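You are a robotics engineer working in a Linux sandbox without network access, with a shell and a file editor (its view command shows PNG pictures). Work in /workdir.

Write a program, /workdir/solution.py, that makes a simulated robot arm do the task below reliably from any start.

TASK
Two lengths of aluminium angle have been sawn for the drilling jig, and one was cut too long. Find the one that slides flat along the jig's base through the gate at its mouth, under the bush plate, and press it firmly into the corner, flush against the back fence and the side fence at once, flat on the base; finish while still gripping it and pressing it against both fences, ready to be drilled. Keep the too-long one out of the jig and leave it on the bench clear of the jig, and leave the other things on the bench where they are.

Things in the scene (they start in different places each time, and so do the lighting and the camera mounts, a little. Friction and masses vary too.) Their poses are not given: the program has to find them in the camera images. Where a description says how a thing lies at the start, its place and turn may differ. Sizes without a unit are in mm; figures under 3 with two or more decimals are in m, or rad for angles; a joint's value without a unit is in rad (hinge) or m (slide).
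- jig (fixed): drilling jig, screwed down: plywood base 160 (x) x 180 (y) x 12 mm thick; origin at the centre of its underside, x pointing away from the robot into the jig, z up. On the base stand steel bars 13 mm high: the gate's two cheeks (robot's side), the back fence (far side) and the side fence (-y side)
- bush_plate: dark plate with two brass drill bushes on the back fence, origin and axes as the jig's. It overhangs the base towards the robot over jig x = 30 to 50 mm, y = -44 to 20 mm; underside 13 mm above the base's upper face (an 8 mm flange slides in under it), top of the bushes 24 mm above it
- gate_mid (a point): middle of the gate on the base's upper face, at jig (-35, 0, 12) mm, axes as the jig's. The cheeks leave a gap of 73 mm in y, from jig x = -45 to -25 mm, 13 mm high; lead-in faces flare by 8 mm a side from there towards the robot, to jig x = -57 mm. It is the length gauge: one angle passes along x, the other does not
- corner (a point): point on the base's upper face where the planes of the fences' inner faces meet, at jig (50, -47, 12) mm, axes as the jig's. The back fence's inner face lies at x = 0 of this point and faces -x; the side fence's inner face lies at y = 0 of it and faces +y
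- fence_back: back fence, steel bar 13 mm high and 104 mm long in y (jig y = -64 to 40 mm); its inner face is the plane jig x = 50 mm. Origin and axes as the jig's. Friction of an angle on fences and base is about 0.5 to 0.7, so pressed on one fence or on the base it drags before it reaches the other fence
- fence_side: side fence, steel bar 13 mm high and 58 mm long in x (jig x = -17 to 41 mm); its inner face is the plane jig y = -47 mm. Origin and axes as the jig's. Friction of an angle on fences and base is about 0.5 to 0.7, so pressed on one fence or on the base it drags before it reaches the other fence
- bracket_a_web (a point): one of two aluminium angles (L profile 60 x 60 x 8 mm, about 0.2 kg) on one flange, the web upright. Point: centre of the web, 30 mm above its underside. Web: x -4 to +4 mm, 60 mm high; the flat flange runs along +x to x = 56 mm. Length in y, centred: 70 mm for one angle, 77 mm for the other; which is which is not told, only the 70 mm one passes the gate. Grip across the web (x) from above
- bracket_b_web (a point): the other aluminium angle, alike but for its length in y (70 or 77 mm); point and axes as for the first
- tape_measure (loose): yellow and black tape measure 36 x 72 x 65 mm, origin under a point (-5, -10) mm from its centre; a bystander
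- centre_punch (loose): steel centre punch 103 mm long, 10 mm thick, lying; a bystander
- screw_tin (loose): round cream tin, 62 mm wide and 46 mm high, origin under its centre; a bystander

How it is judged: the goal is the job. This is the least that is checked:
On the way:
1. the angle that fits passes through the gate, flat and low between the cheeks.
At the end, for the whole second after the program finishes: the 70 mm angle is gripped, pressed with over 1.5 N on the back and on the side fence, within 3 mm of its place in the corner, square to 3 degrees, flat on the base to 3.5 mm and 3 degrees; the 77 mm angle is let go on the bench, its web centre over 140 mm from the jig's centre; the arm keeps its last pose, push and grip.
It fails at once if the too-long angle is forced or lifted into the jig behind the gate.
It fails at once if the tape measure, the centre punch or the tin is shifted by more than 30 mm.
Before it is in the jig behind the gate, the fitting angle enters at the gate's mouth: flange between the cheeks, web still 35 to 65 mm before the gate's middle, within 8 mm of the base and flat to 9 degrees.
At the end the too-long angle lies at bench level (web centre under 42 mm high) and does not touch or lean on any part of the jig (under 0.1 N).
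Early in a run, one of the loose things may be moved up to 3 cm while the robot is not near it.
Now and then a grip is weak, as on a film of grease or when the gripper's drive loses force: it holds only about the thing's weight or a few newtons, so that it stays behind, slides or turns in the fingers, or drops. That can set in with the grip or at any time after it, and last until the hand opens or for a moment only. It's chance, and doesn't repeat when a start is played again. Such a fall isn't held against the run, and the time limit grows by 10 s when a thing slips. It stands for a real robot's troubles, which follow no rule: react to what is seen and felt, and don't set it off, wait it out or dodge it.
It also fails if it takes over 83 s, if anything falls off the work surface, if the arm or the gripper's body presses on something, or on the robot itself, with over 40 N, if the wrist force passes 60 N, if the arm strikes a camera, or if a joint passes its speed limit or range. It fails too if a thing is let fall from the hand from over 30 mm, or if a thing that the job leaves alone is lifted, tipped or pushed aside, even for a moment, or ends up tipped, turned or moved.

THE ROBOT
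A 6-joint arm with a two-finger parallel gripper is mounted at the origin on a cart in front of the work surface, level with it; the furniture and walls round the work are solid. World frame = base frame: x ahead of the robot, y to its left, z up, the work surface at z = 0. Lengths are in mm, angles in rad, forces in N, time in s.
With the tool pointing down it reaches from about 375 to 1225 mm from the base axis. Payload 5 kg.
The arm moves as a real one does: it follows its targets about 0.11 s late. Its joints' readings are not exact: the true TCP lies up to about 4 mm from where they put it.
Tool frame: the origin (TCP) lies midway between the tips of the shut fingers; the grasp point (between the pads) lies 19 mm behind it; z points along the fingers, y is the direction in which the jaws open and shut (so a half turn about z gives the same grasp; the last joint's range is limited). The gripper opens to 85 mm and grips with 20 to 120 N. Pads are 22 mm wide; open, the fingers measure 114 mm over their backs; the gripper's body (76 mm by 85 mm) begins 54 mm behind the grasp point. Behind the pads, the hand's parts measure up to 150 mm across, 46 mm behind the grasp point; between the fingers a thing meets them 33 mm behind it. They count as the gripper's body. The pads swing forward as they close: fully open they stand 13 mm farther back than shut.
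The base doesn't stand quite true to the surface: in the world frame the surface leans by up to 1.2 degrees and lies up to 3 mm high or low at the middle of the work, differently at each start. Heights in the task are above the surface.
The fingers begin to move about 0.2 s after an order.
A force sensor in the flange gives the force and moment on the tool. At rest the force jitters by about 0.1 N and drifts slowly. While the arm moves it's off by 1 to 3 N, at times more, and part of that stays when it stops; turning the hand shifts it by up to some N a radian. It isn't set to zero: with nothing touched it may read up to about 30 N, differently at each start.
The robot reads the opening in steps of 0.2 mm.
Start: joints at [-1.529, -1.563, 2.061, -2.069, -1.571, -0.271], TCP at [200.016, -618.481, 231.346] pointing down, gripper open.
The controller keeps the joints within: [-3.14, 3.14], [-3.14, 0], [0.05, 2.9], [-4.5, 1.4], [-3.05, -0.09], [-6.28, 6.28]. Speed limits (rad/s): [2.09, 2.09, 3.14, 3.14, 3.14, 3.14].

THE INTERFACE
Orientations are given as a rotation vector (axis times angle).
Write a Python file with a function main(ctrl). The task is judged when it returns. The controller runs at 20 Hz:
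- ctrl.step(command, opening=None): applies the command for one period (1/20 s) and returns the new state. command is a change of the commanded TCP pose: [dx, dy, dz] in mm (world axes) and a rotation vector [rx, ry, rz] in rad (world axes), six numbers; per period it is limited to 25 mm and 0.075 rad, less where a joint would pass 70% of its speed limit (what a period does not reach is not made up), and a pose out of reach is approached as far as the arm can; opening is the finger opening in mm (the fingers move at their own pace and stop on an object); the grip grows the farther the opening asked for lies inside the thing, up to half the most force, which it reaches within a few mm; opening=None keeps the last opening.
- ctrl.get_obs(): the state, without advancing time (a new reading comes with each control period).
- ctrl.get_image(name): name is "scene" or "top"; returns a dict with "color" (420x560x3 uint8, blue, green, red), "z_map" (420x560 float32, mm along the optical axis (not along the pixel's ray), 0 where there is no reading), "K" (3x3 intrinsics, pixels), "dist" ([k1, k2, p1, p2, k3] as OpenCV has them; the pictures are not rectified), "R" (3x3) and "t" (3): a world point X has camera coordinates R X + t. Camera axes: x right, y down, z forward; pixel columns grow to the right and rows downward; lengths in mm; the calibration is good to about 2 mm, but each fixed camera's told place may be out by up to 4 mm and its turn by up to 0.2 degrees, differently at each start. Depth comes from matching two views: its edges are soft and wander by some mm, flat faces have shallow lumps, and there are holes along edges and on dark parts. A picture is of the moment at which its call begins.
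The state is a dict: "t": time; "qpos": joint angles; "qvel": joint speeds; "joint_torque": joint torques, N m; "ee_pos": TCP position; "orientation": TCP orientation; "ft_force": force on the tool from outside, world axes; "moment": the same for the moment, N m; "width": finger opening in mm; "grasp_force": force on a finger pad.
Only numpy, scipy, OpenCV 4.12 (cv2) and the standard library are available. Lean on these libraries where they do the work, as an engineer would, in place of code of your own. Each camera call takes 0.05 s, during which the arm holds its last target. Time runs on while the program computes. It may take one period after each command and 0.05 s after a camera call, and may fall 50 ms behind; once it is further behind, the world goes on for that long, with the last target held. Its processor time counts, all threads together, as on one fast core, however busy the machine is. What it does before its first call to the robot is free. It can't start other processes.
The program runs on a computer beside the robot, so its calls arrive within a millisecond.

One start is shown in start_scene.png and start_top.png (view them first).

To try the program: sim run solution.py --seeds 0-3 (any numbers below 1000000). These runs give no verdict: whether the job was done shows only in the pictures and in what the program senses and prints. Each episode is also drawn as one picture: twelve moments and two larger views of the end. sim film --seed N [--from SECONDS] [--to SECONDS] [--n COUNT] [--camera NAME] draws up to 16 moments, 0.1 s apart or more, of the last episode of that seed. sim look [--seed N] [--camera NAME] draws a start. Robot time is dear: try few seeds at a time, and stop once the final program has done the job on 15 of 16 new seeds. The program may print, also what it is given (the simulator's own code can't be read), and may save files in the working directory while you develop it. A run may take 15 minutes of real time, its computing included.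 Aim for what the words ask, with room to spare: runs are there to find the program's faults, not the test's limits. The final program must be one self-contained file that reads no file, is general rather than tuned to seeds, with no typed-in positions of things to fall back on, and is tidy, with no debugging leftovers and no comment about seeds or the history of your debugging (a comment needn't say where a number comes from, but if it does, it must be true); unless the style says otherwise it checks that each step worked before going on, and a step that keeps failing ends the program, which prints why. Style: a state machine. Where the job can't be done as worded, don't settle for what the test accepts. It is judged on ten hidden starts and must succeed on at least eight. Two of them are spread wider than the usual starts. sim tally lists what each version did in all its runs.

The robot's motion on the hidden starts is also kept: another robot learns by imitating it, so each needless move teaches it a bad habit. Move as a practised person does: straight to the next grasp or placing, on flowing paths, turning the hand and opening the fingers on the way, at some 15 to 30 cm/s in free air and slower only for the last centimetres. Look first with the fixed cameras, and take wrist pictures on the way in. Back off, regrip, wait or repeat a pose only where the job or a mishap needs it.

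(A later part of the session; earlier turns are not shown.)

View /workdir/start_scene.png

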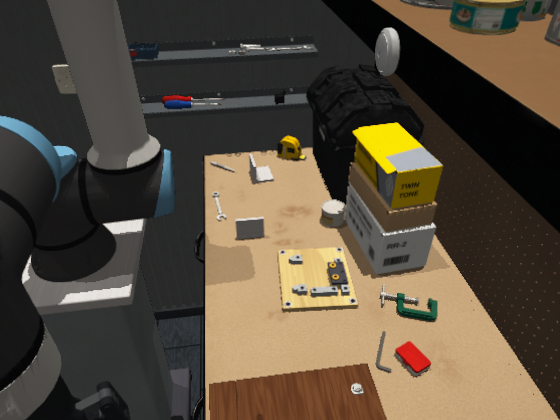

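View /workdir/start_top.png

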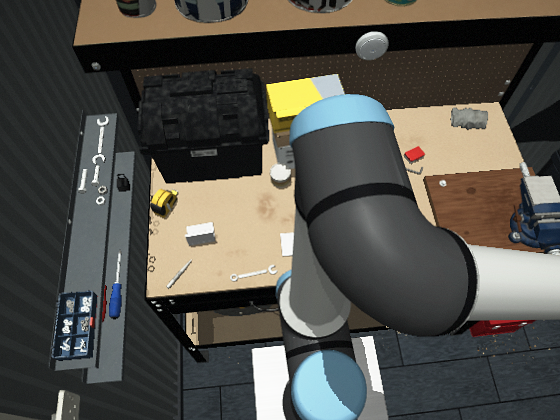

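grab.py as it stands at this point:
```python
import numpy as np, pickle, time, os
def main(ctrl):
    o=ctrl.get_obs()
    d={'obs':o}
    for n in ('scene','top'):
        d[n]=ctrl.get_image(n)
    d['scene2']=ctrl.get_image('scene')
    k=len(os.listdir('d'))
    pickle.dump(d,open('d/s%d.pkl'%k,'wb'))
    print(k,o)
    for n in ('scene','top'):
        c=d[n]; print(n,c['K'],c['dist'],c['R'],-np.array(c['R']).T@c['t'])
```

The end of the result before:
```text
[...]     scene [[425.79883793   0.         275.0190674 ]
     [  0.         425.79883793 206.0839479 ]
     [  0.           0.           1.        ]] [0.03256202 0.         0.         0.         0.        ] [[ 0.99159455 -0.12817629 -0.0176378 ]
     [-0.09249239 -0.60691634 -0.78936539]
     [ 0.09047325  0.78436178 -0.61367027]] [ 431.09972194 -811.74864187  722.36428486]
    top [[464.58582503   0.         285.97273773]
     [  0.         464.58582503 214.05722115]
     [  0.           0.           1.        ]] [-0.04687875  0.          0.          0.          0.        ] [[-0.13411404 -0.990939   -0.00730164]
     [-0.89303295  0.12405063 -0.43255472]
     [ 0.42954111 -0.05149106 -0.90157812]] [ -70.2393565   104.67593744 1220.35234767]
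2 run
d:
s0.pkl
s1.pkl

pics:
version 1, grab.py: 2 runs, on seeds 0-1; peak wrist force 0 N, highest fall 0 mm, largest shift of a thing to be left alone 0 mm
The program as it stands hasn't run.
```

```bash
cd /workdir; cat > v.py <<'E'
import pickle,cv2,numpy as np,sys
for k in (0,1):
    d=pickle.load(open(f'd/s{k}.pkl','rb'))
    rows=[]
    for n,(x0,y0,x1,y1) in (('scene',(180,120,400,330)),('top',(130,130,350,340))):
        c=d[n]; im=cv2.resize(c['color'][y0:y1,x0:x1],None,fx=4,fy=4,interpolation=cv2.INTER_NEAREST)
        K=np.array(c['K']);R=np.array(c['R']);t=np.array(c['t'])
        u,v=np.meshgrid(np.arange(560.),np.arange(420.))
        p=cv2.undistortPoints(np.stack([u,v],-1).reshape(-1,1,2),K,np.array(c['dist'])).reshape(420,560,2)
        z=c['z_map'];X=(np.dstack([p,np.ones((420,560))])*z[...,None]-t)@R
        h=np.clip((X[...,2]+15)/90*255,0,255).astype(np.uint8);hc=cv2.applyColorMap(h,cv2.COLORMAP_TURBO);hc[z==0]=0
        rows.append(np.hstack([im,cv2.resize(hc[y0:y1,x0:x1],None,fx=4,fy=4,interpolation=cv2.INTER_NEAREST)]))
    cv2.imwrite(f'v{k}.png',np.vstack(rows))
E
python3 v.py; sim look --seed 2; sim look --seed 2 --camera xx; ls pics
```

View /workdir/v0.png

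View /workdir/v1.png

```text
picture: /workdir/pics/look_1.png
look_1.png
refused: cameras: scene, top
```

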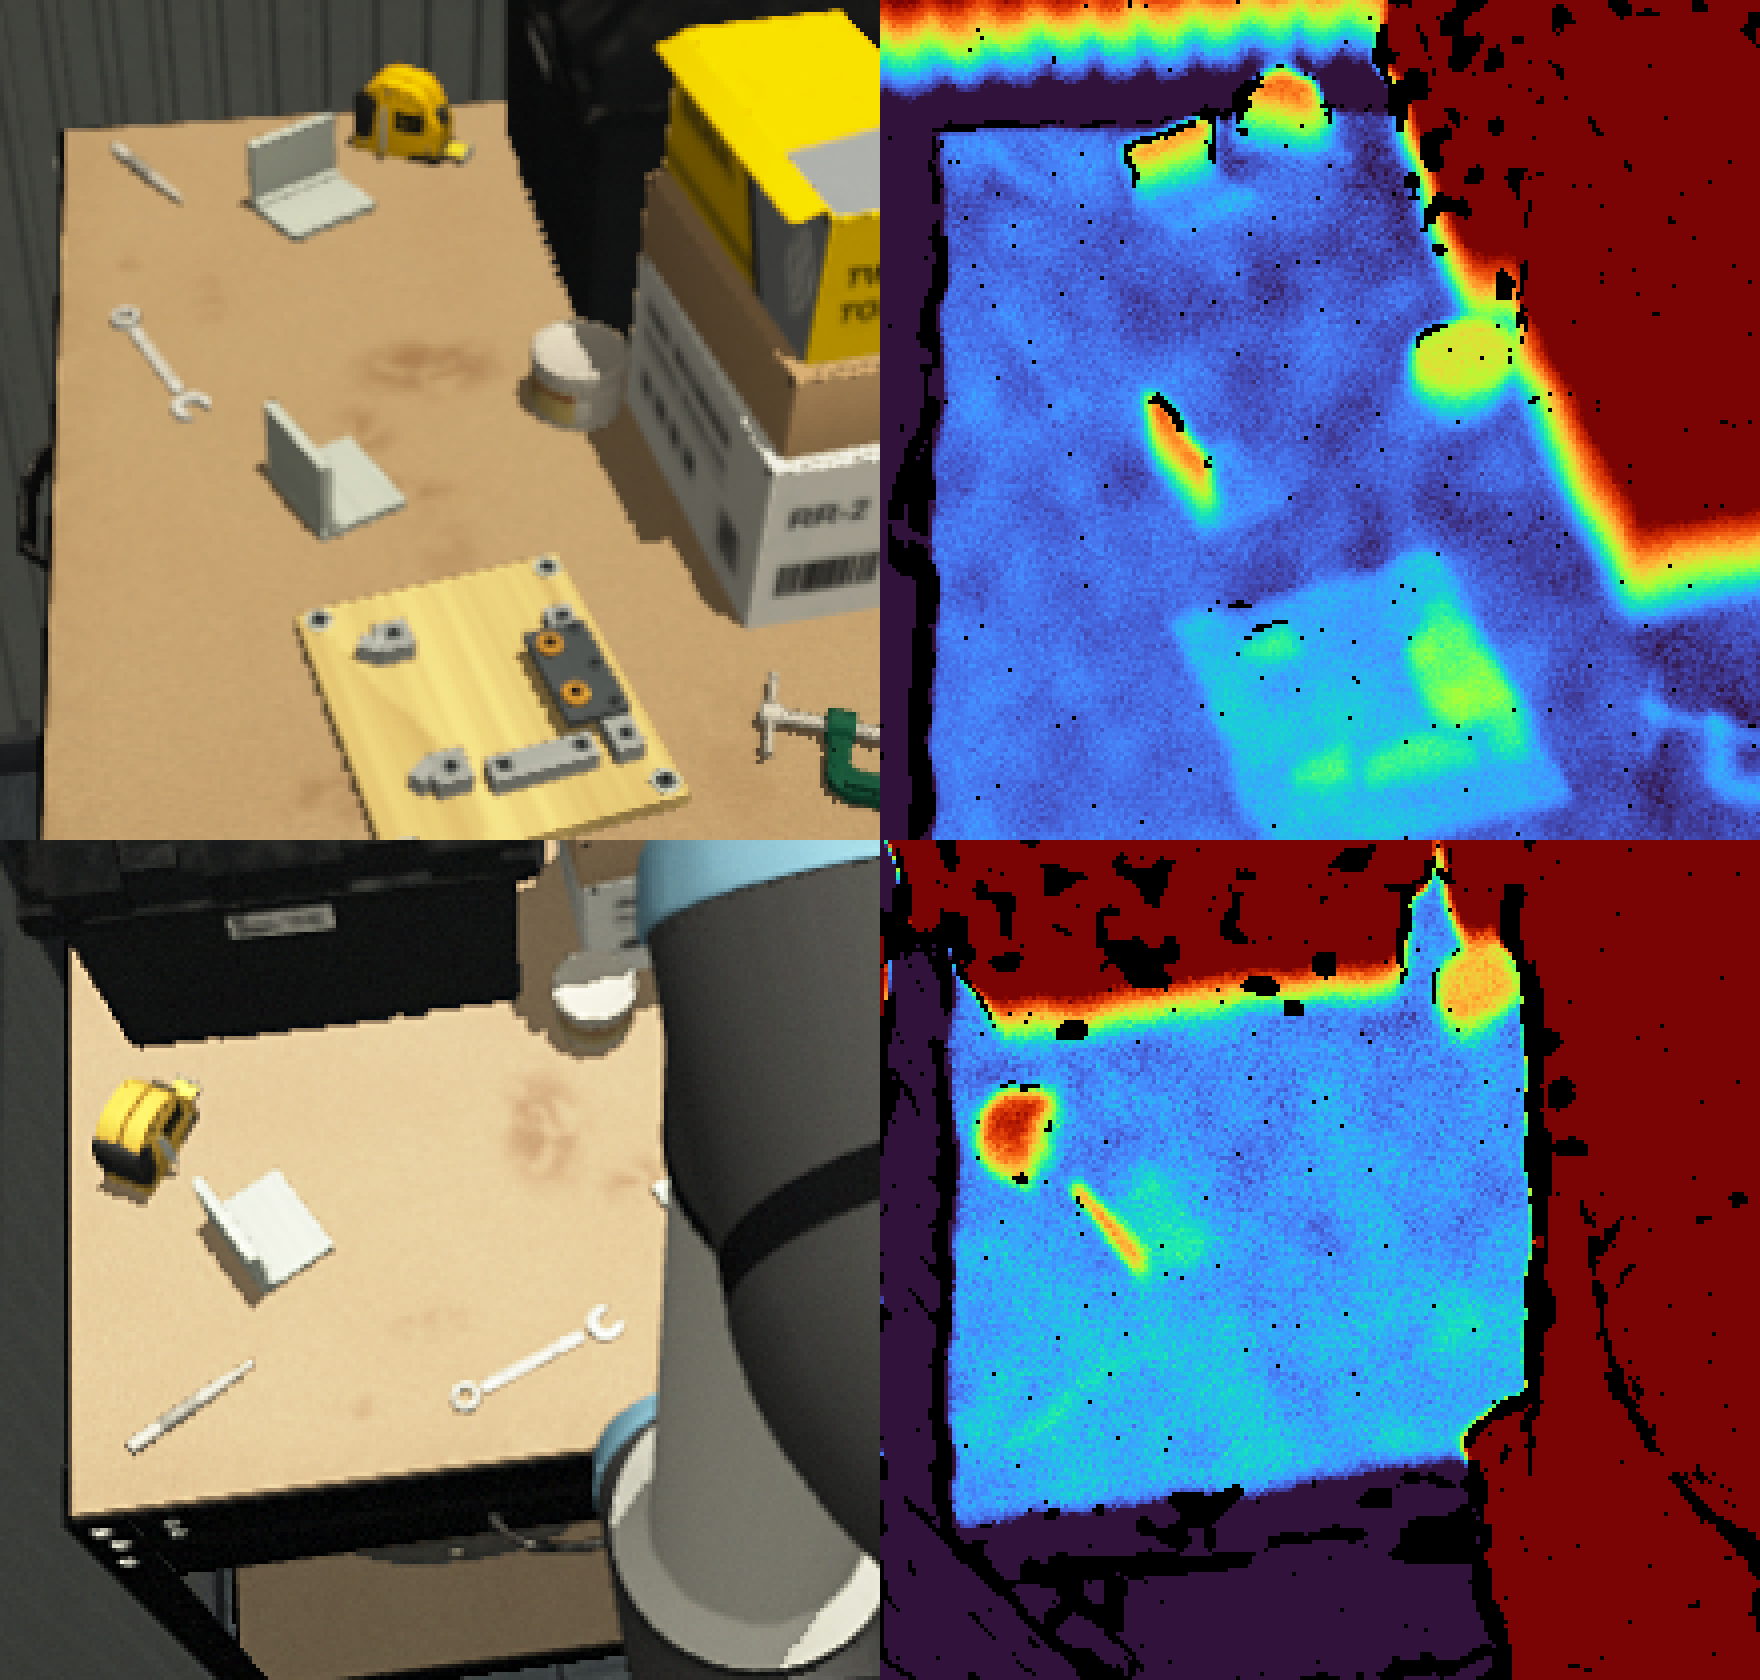

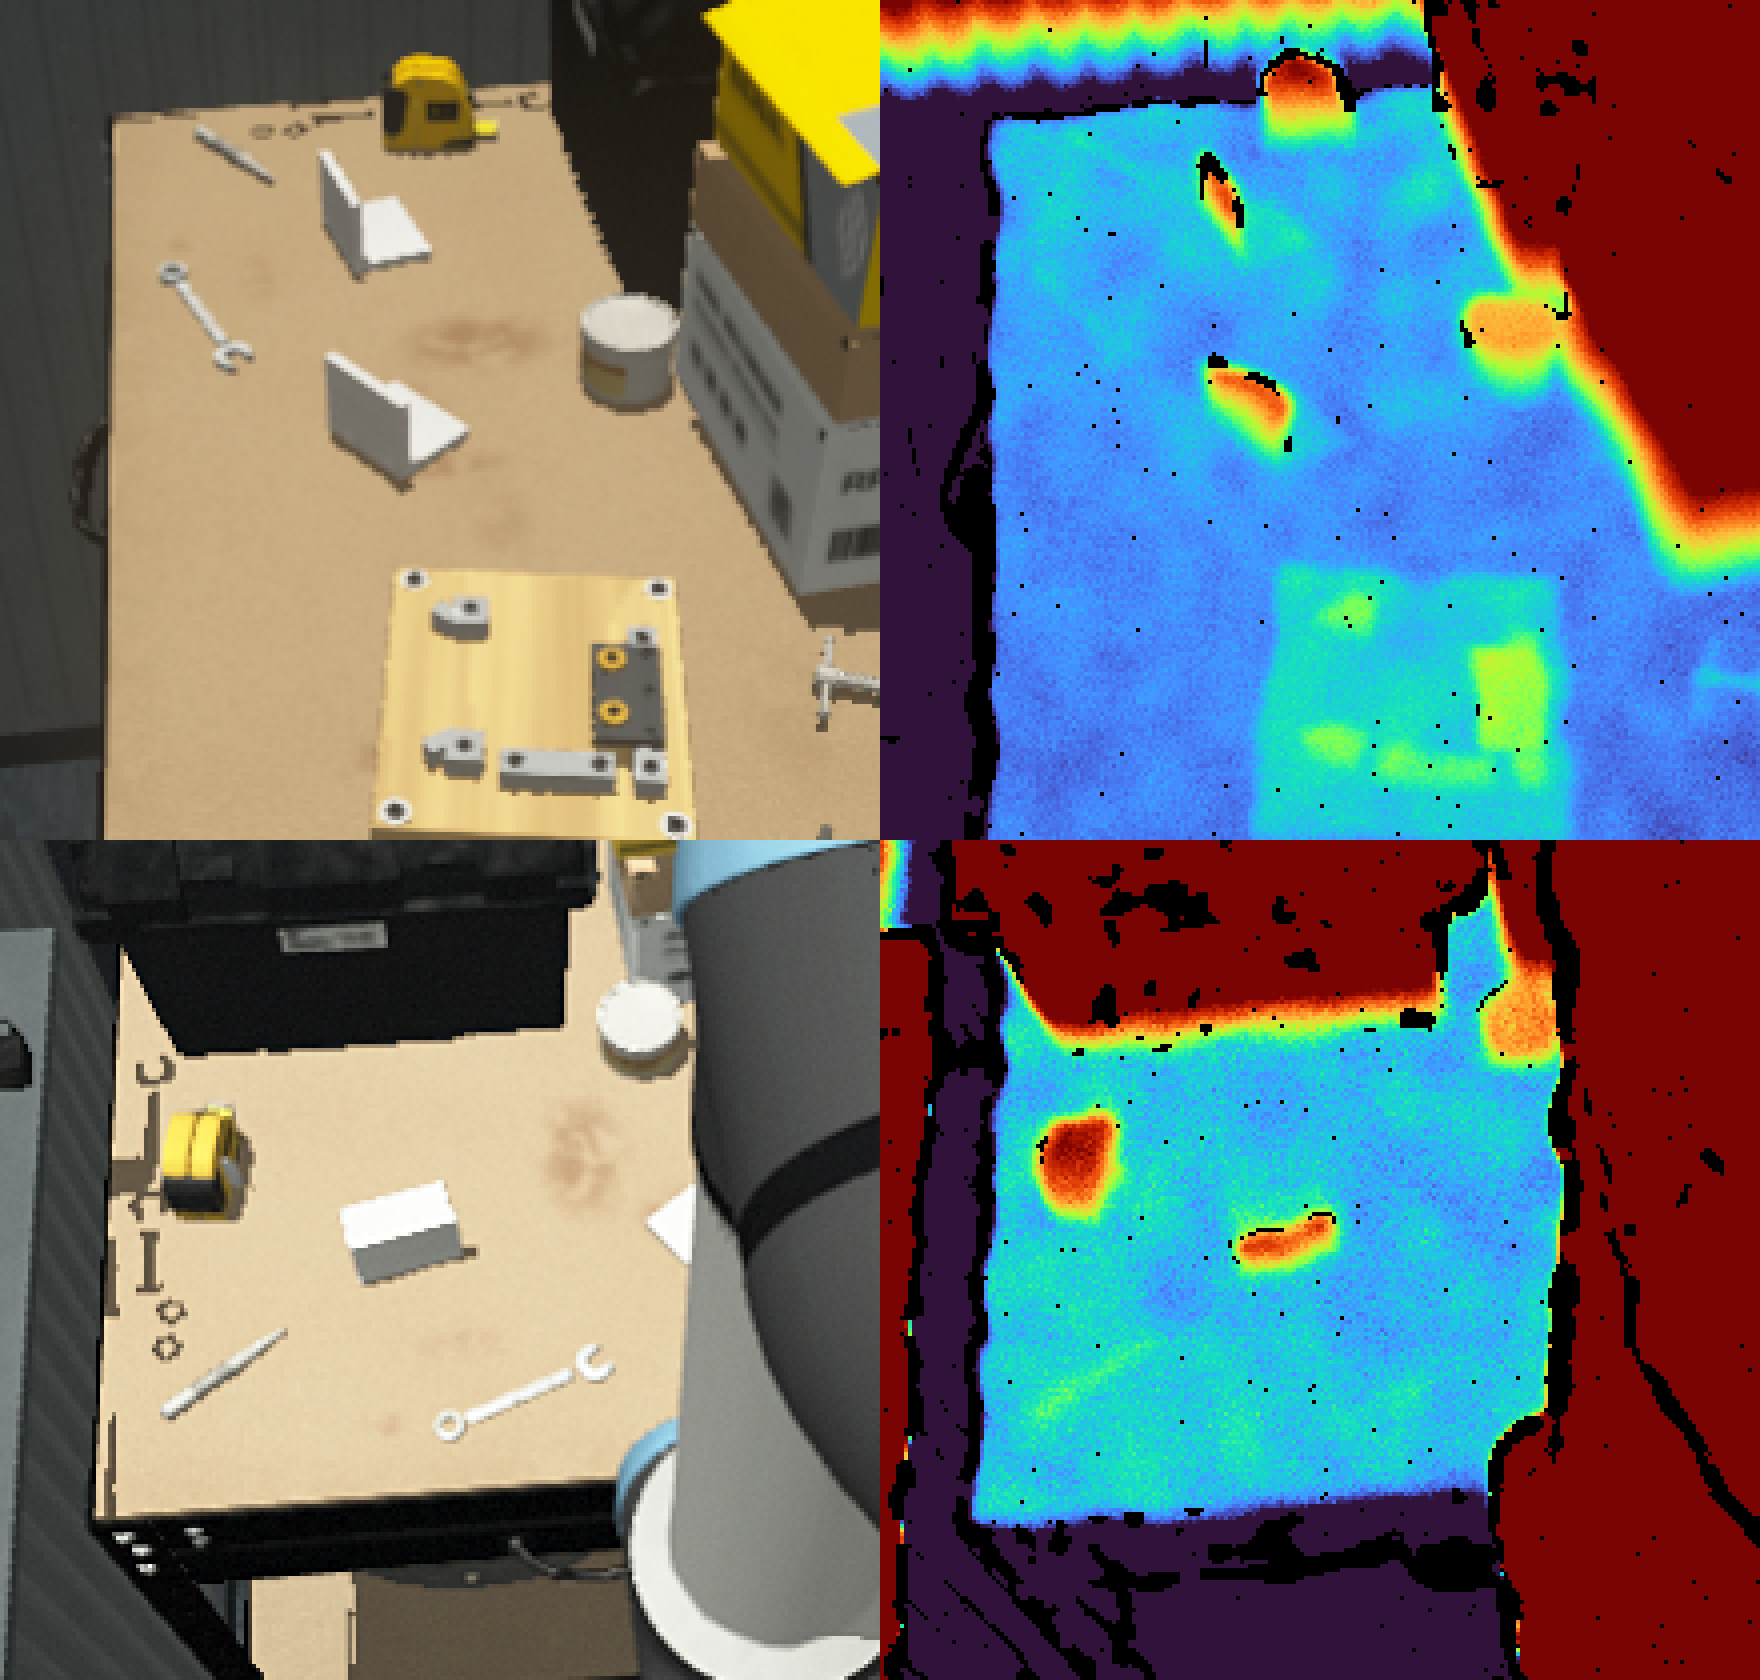

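```bash
cd /workdir; mv d/s0.pkl d/t; mv d/s1.pkl d/s0.pkl; mv d/t d/s1.pkl
cat > grab.py <<'E'
import numpy as np, pickle
def main(ctrl):
    o=ctrl.get_obs()
    d={'obs':o}
    for n in ('scene','top'):
        d[n]=ctrl.get_image(n)
    k='%d'%abs(o['ft_force'][0]*1e6)
    pickle.dump(d,open('d/n%s.pkl'%k,'wb'))
    print('FILE',k)
E
sim run grab.py --seeds 2-15 > o.txt; python3 - <<'E'
import re,os
for s,k in re.findall(r'seed (\d+):.*?FILE (\d+)',open('o.txt').read(),re.S): os.rename(f'd/n{k}.pkl',f'd/s{s}.pkl')
import pickle,cv2,numpy as np
ims=[cv2.resize(pickle.load(open(f'd/s{k}.pkl','rb'))['scene']['color'][110:340,170:400],None,fx=2,fy=2,interpolation=cv2.INTER_CUBIC) for k in range(16)]
cv2.imwrite('m.png',np.vstack([np.hstack(ims[i*4:i*4+4]) for i in range(4)]))
ims=[cv2.resize(pickle.load(open(f'd/s{k}.pkl','rb'))['top']['color'][110:340,120:350],None,fx=2,fy=2,interpolation=cv2.INTER_CUBIC) for k in range(16)]
cv2.imwrite('m2.png',np.vstack([np.hstack(ims[i*4:i*4+4]) for i in range(4)]))
E
```

View /workdir/m.png

View /workdir/m2.png

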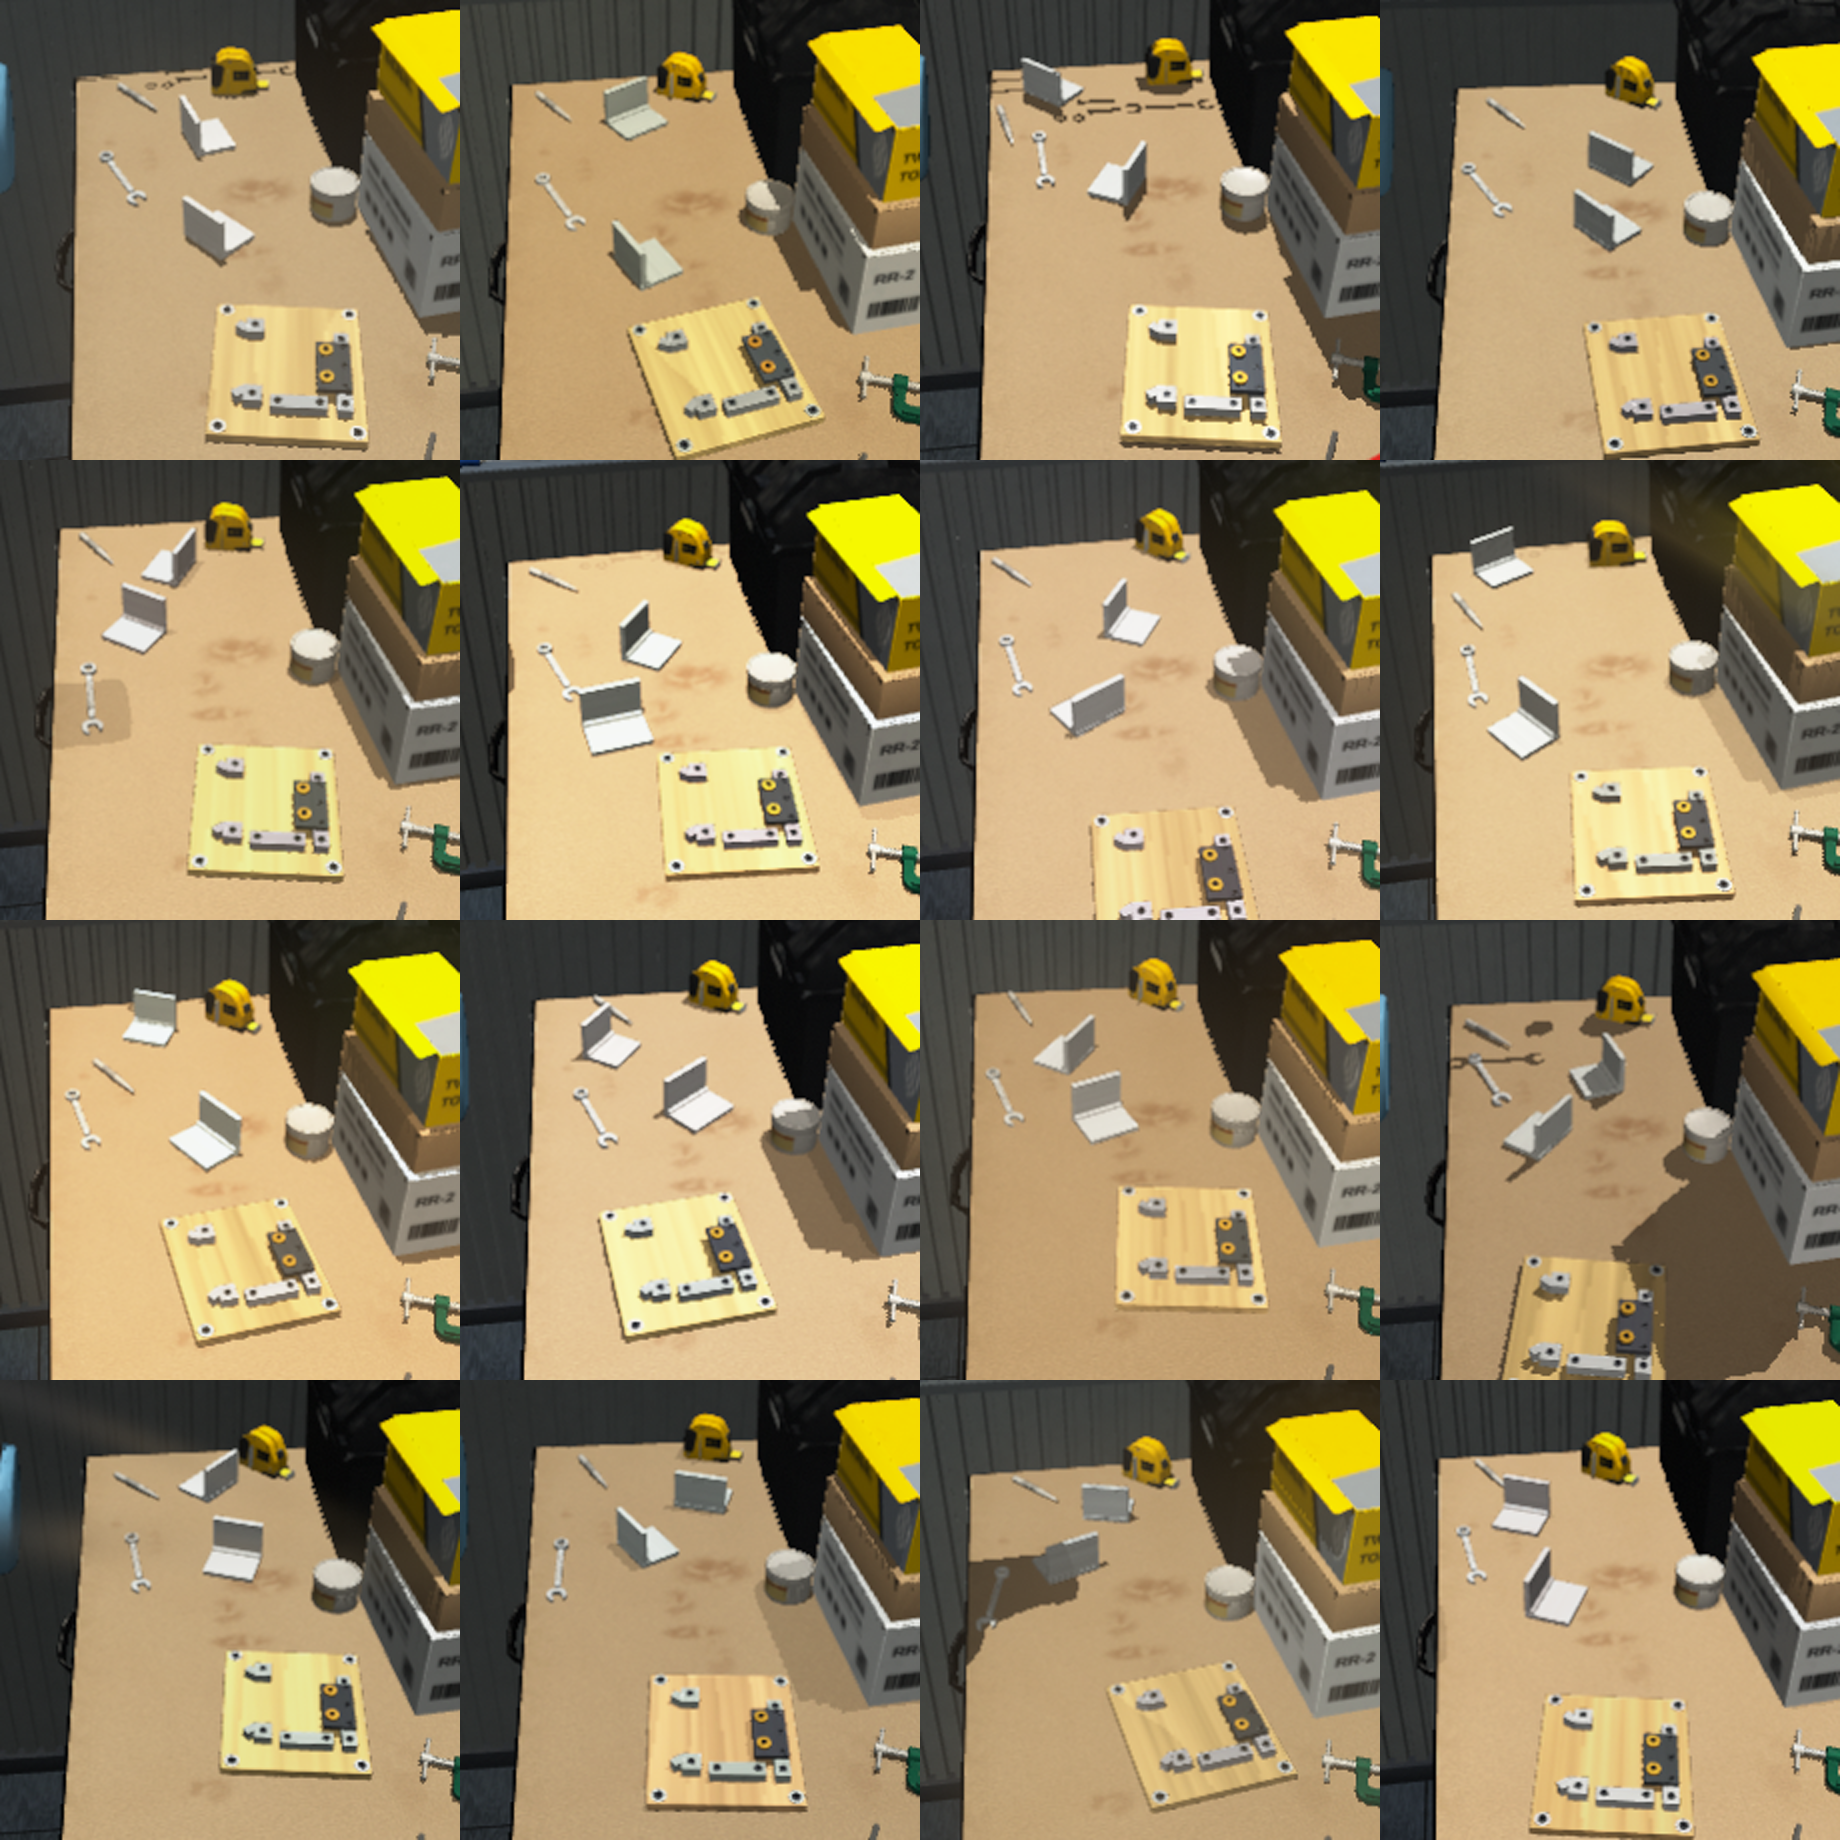

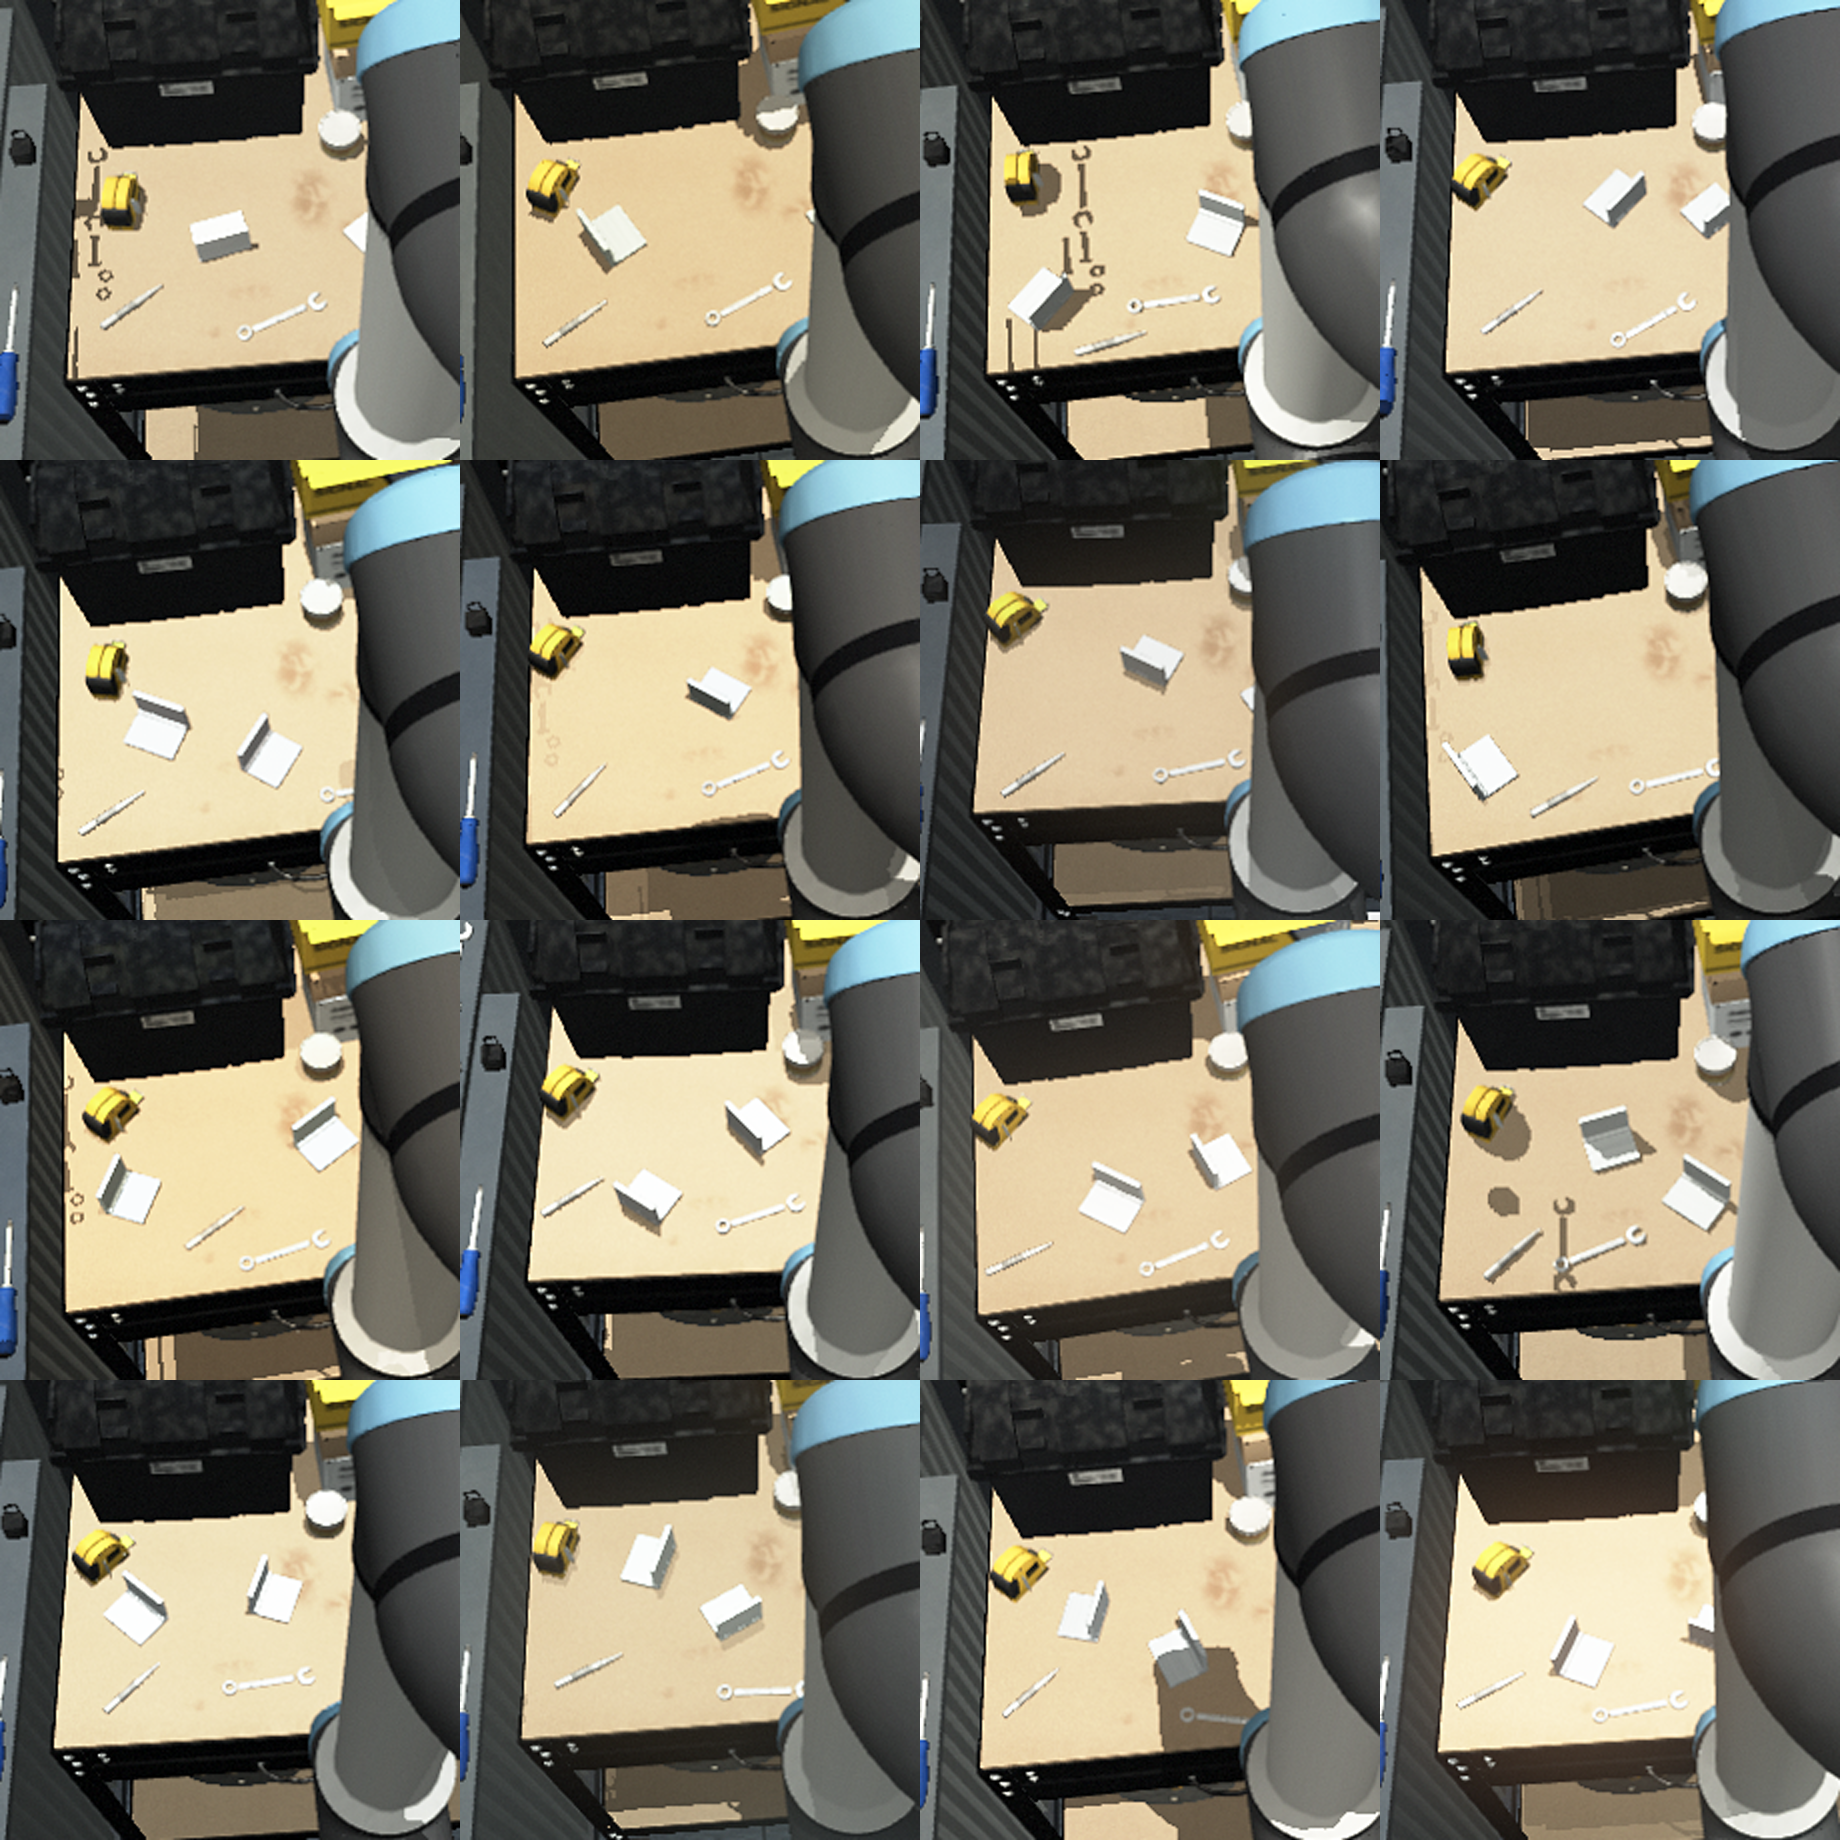

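```bash
cd /workdir; cat > v.py <<'E'
import pickle,cv2,numpy as np,sys
def cloud(c):
    K=np.array(c['K']);R=np.array(c['R']);t=np.array(c['t'])
    u,v=np.meshgrid(np.arange(560.),np.arange(420.))
    p=cv2.undistortPoints(np.stack([u,v],-1).reshape(-1,1,2),K,np.array(c['dist'])).reshape(420,560,2)
    z=c['z_map'];X=(np.dstack([p,np.ones((420,560))])*z[...,None]-t)@R
    return X[z>0]
d=pickle.load(open('d/s0.pkl','rb'))
P=np.vstack([cloud(d['scene']),cloud(d['top'])])
P=P[(P[:,2]<500)]
H=np.full((280,360),-100.)
i=((1200-P[:,0])/5).astype(int);j=((900-P[:,1])/5).astype(int);m=(i>=0)&(i<280)&(j>=0)&(j<360)
np.maximum.at(H,(i[m],j[m]),P[m,2])
im=cv2.applyColorMap(np.clip((H+20)/400*255,0,255).astype(np.uint8),cv2.COLORMAP_TURBO)
im=cv2.resize(im,None,fx=4,fy=4,interpolation=0)
for x in range(-200,1200,200): cv2.line(im,(0,int((1200-x)*.8)),(1440,int((1200-x)*.8)),(255,255,255));cv2.putText(im,str(x),(0,int((1200-x)*.8)),0,.6,(255,255,255))
for y in range(-800,900,200): cv2.line(im,(int((900-y)*.8),0),(int((900-y)*.8),1120),(255,255,255));cv2.putText(im,str(y),(int((900-y)*.8),20),0,.6,(255,255,255))
cv2.imwrite('h.png',im)
rows=[]
for k,n,x,y,s in [(5,'scene',240,215,56),(14,'scene',245,195,56),(11,'scene',250,210,56),(5,'top',250,225,56)]:
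    c=pickle.load(open(f'd/s{k}.pkl','rb'))[n]['color'][y-s//2:y+s//2,x-s//2:x+s//2]
    f=c.astype(float); rb=np.clip((f[...,2]-f[...,0])*2.5+30,0,255).astype(np.uint8)
    rows.append(np.vstack([cv2.resize(a,None,fx=8,fy=8,interpolation=0) for a in (c,cv2.cvtColor(rb,8))]))
c=pickle.load(open(f'd/s0.pkl','rb'))['scene']['color'][250:340,260:372]
c2=pickle.load(open(f'd/s11.pkl','rb'))['scene']['color'][270:360,215:327]
cv2.imwrite('z.png',np.vstack([np.hstack(rows),cv2.resize(np.hstack([c,c2]),None,fx=8,fy=8,interpolation=0)]))
E
python3 v.py
```

View /workdir/h.png

View /workdir/z.png

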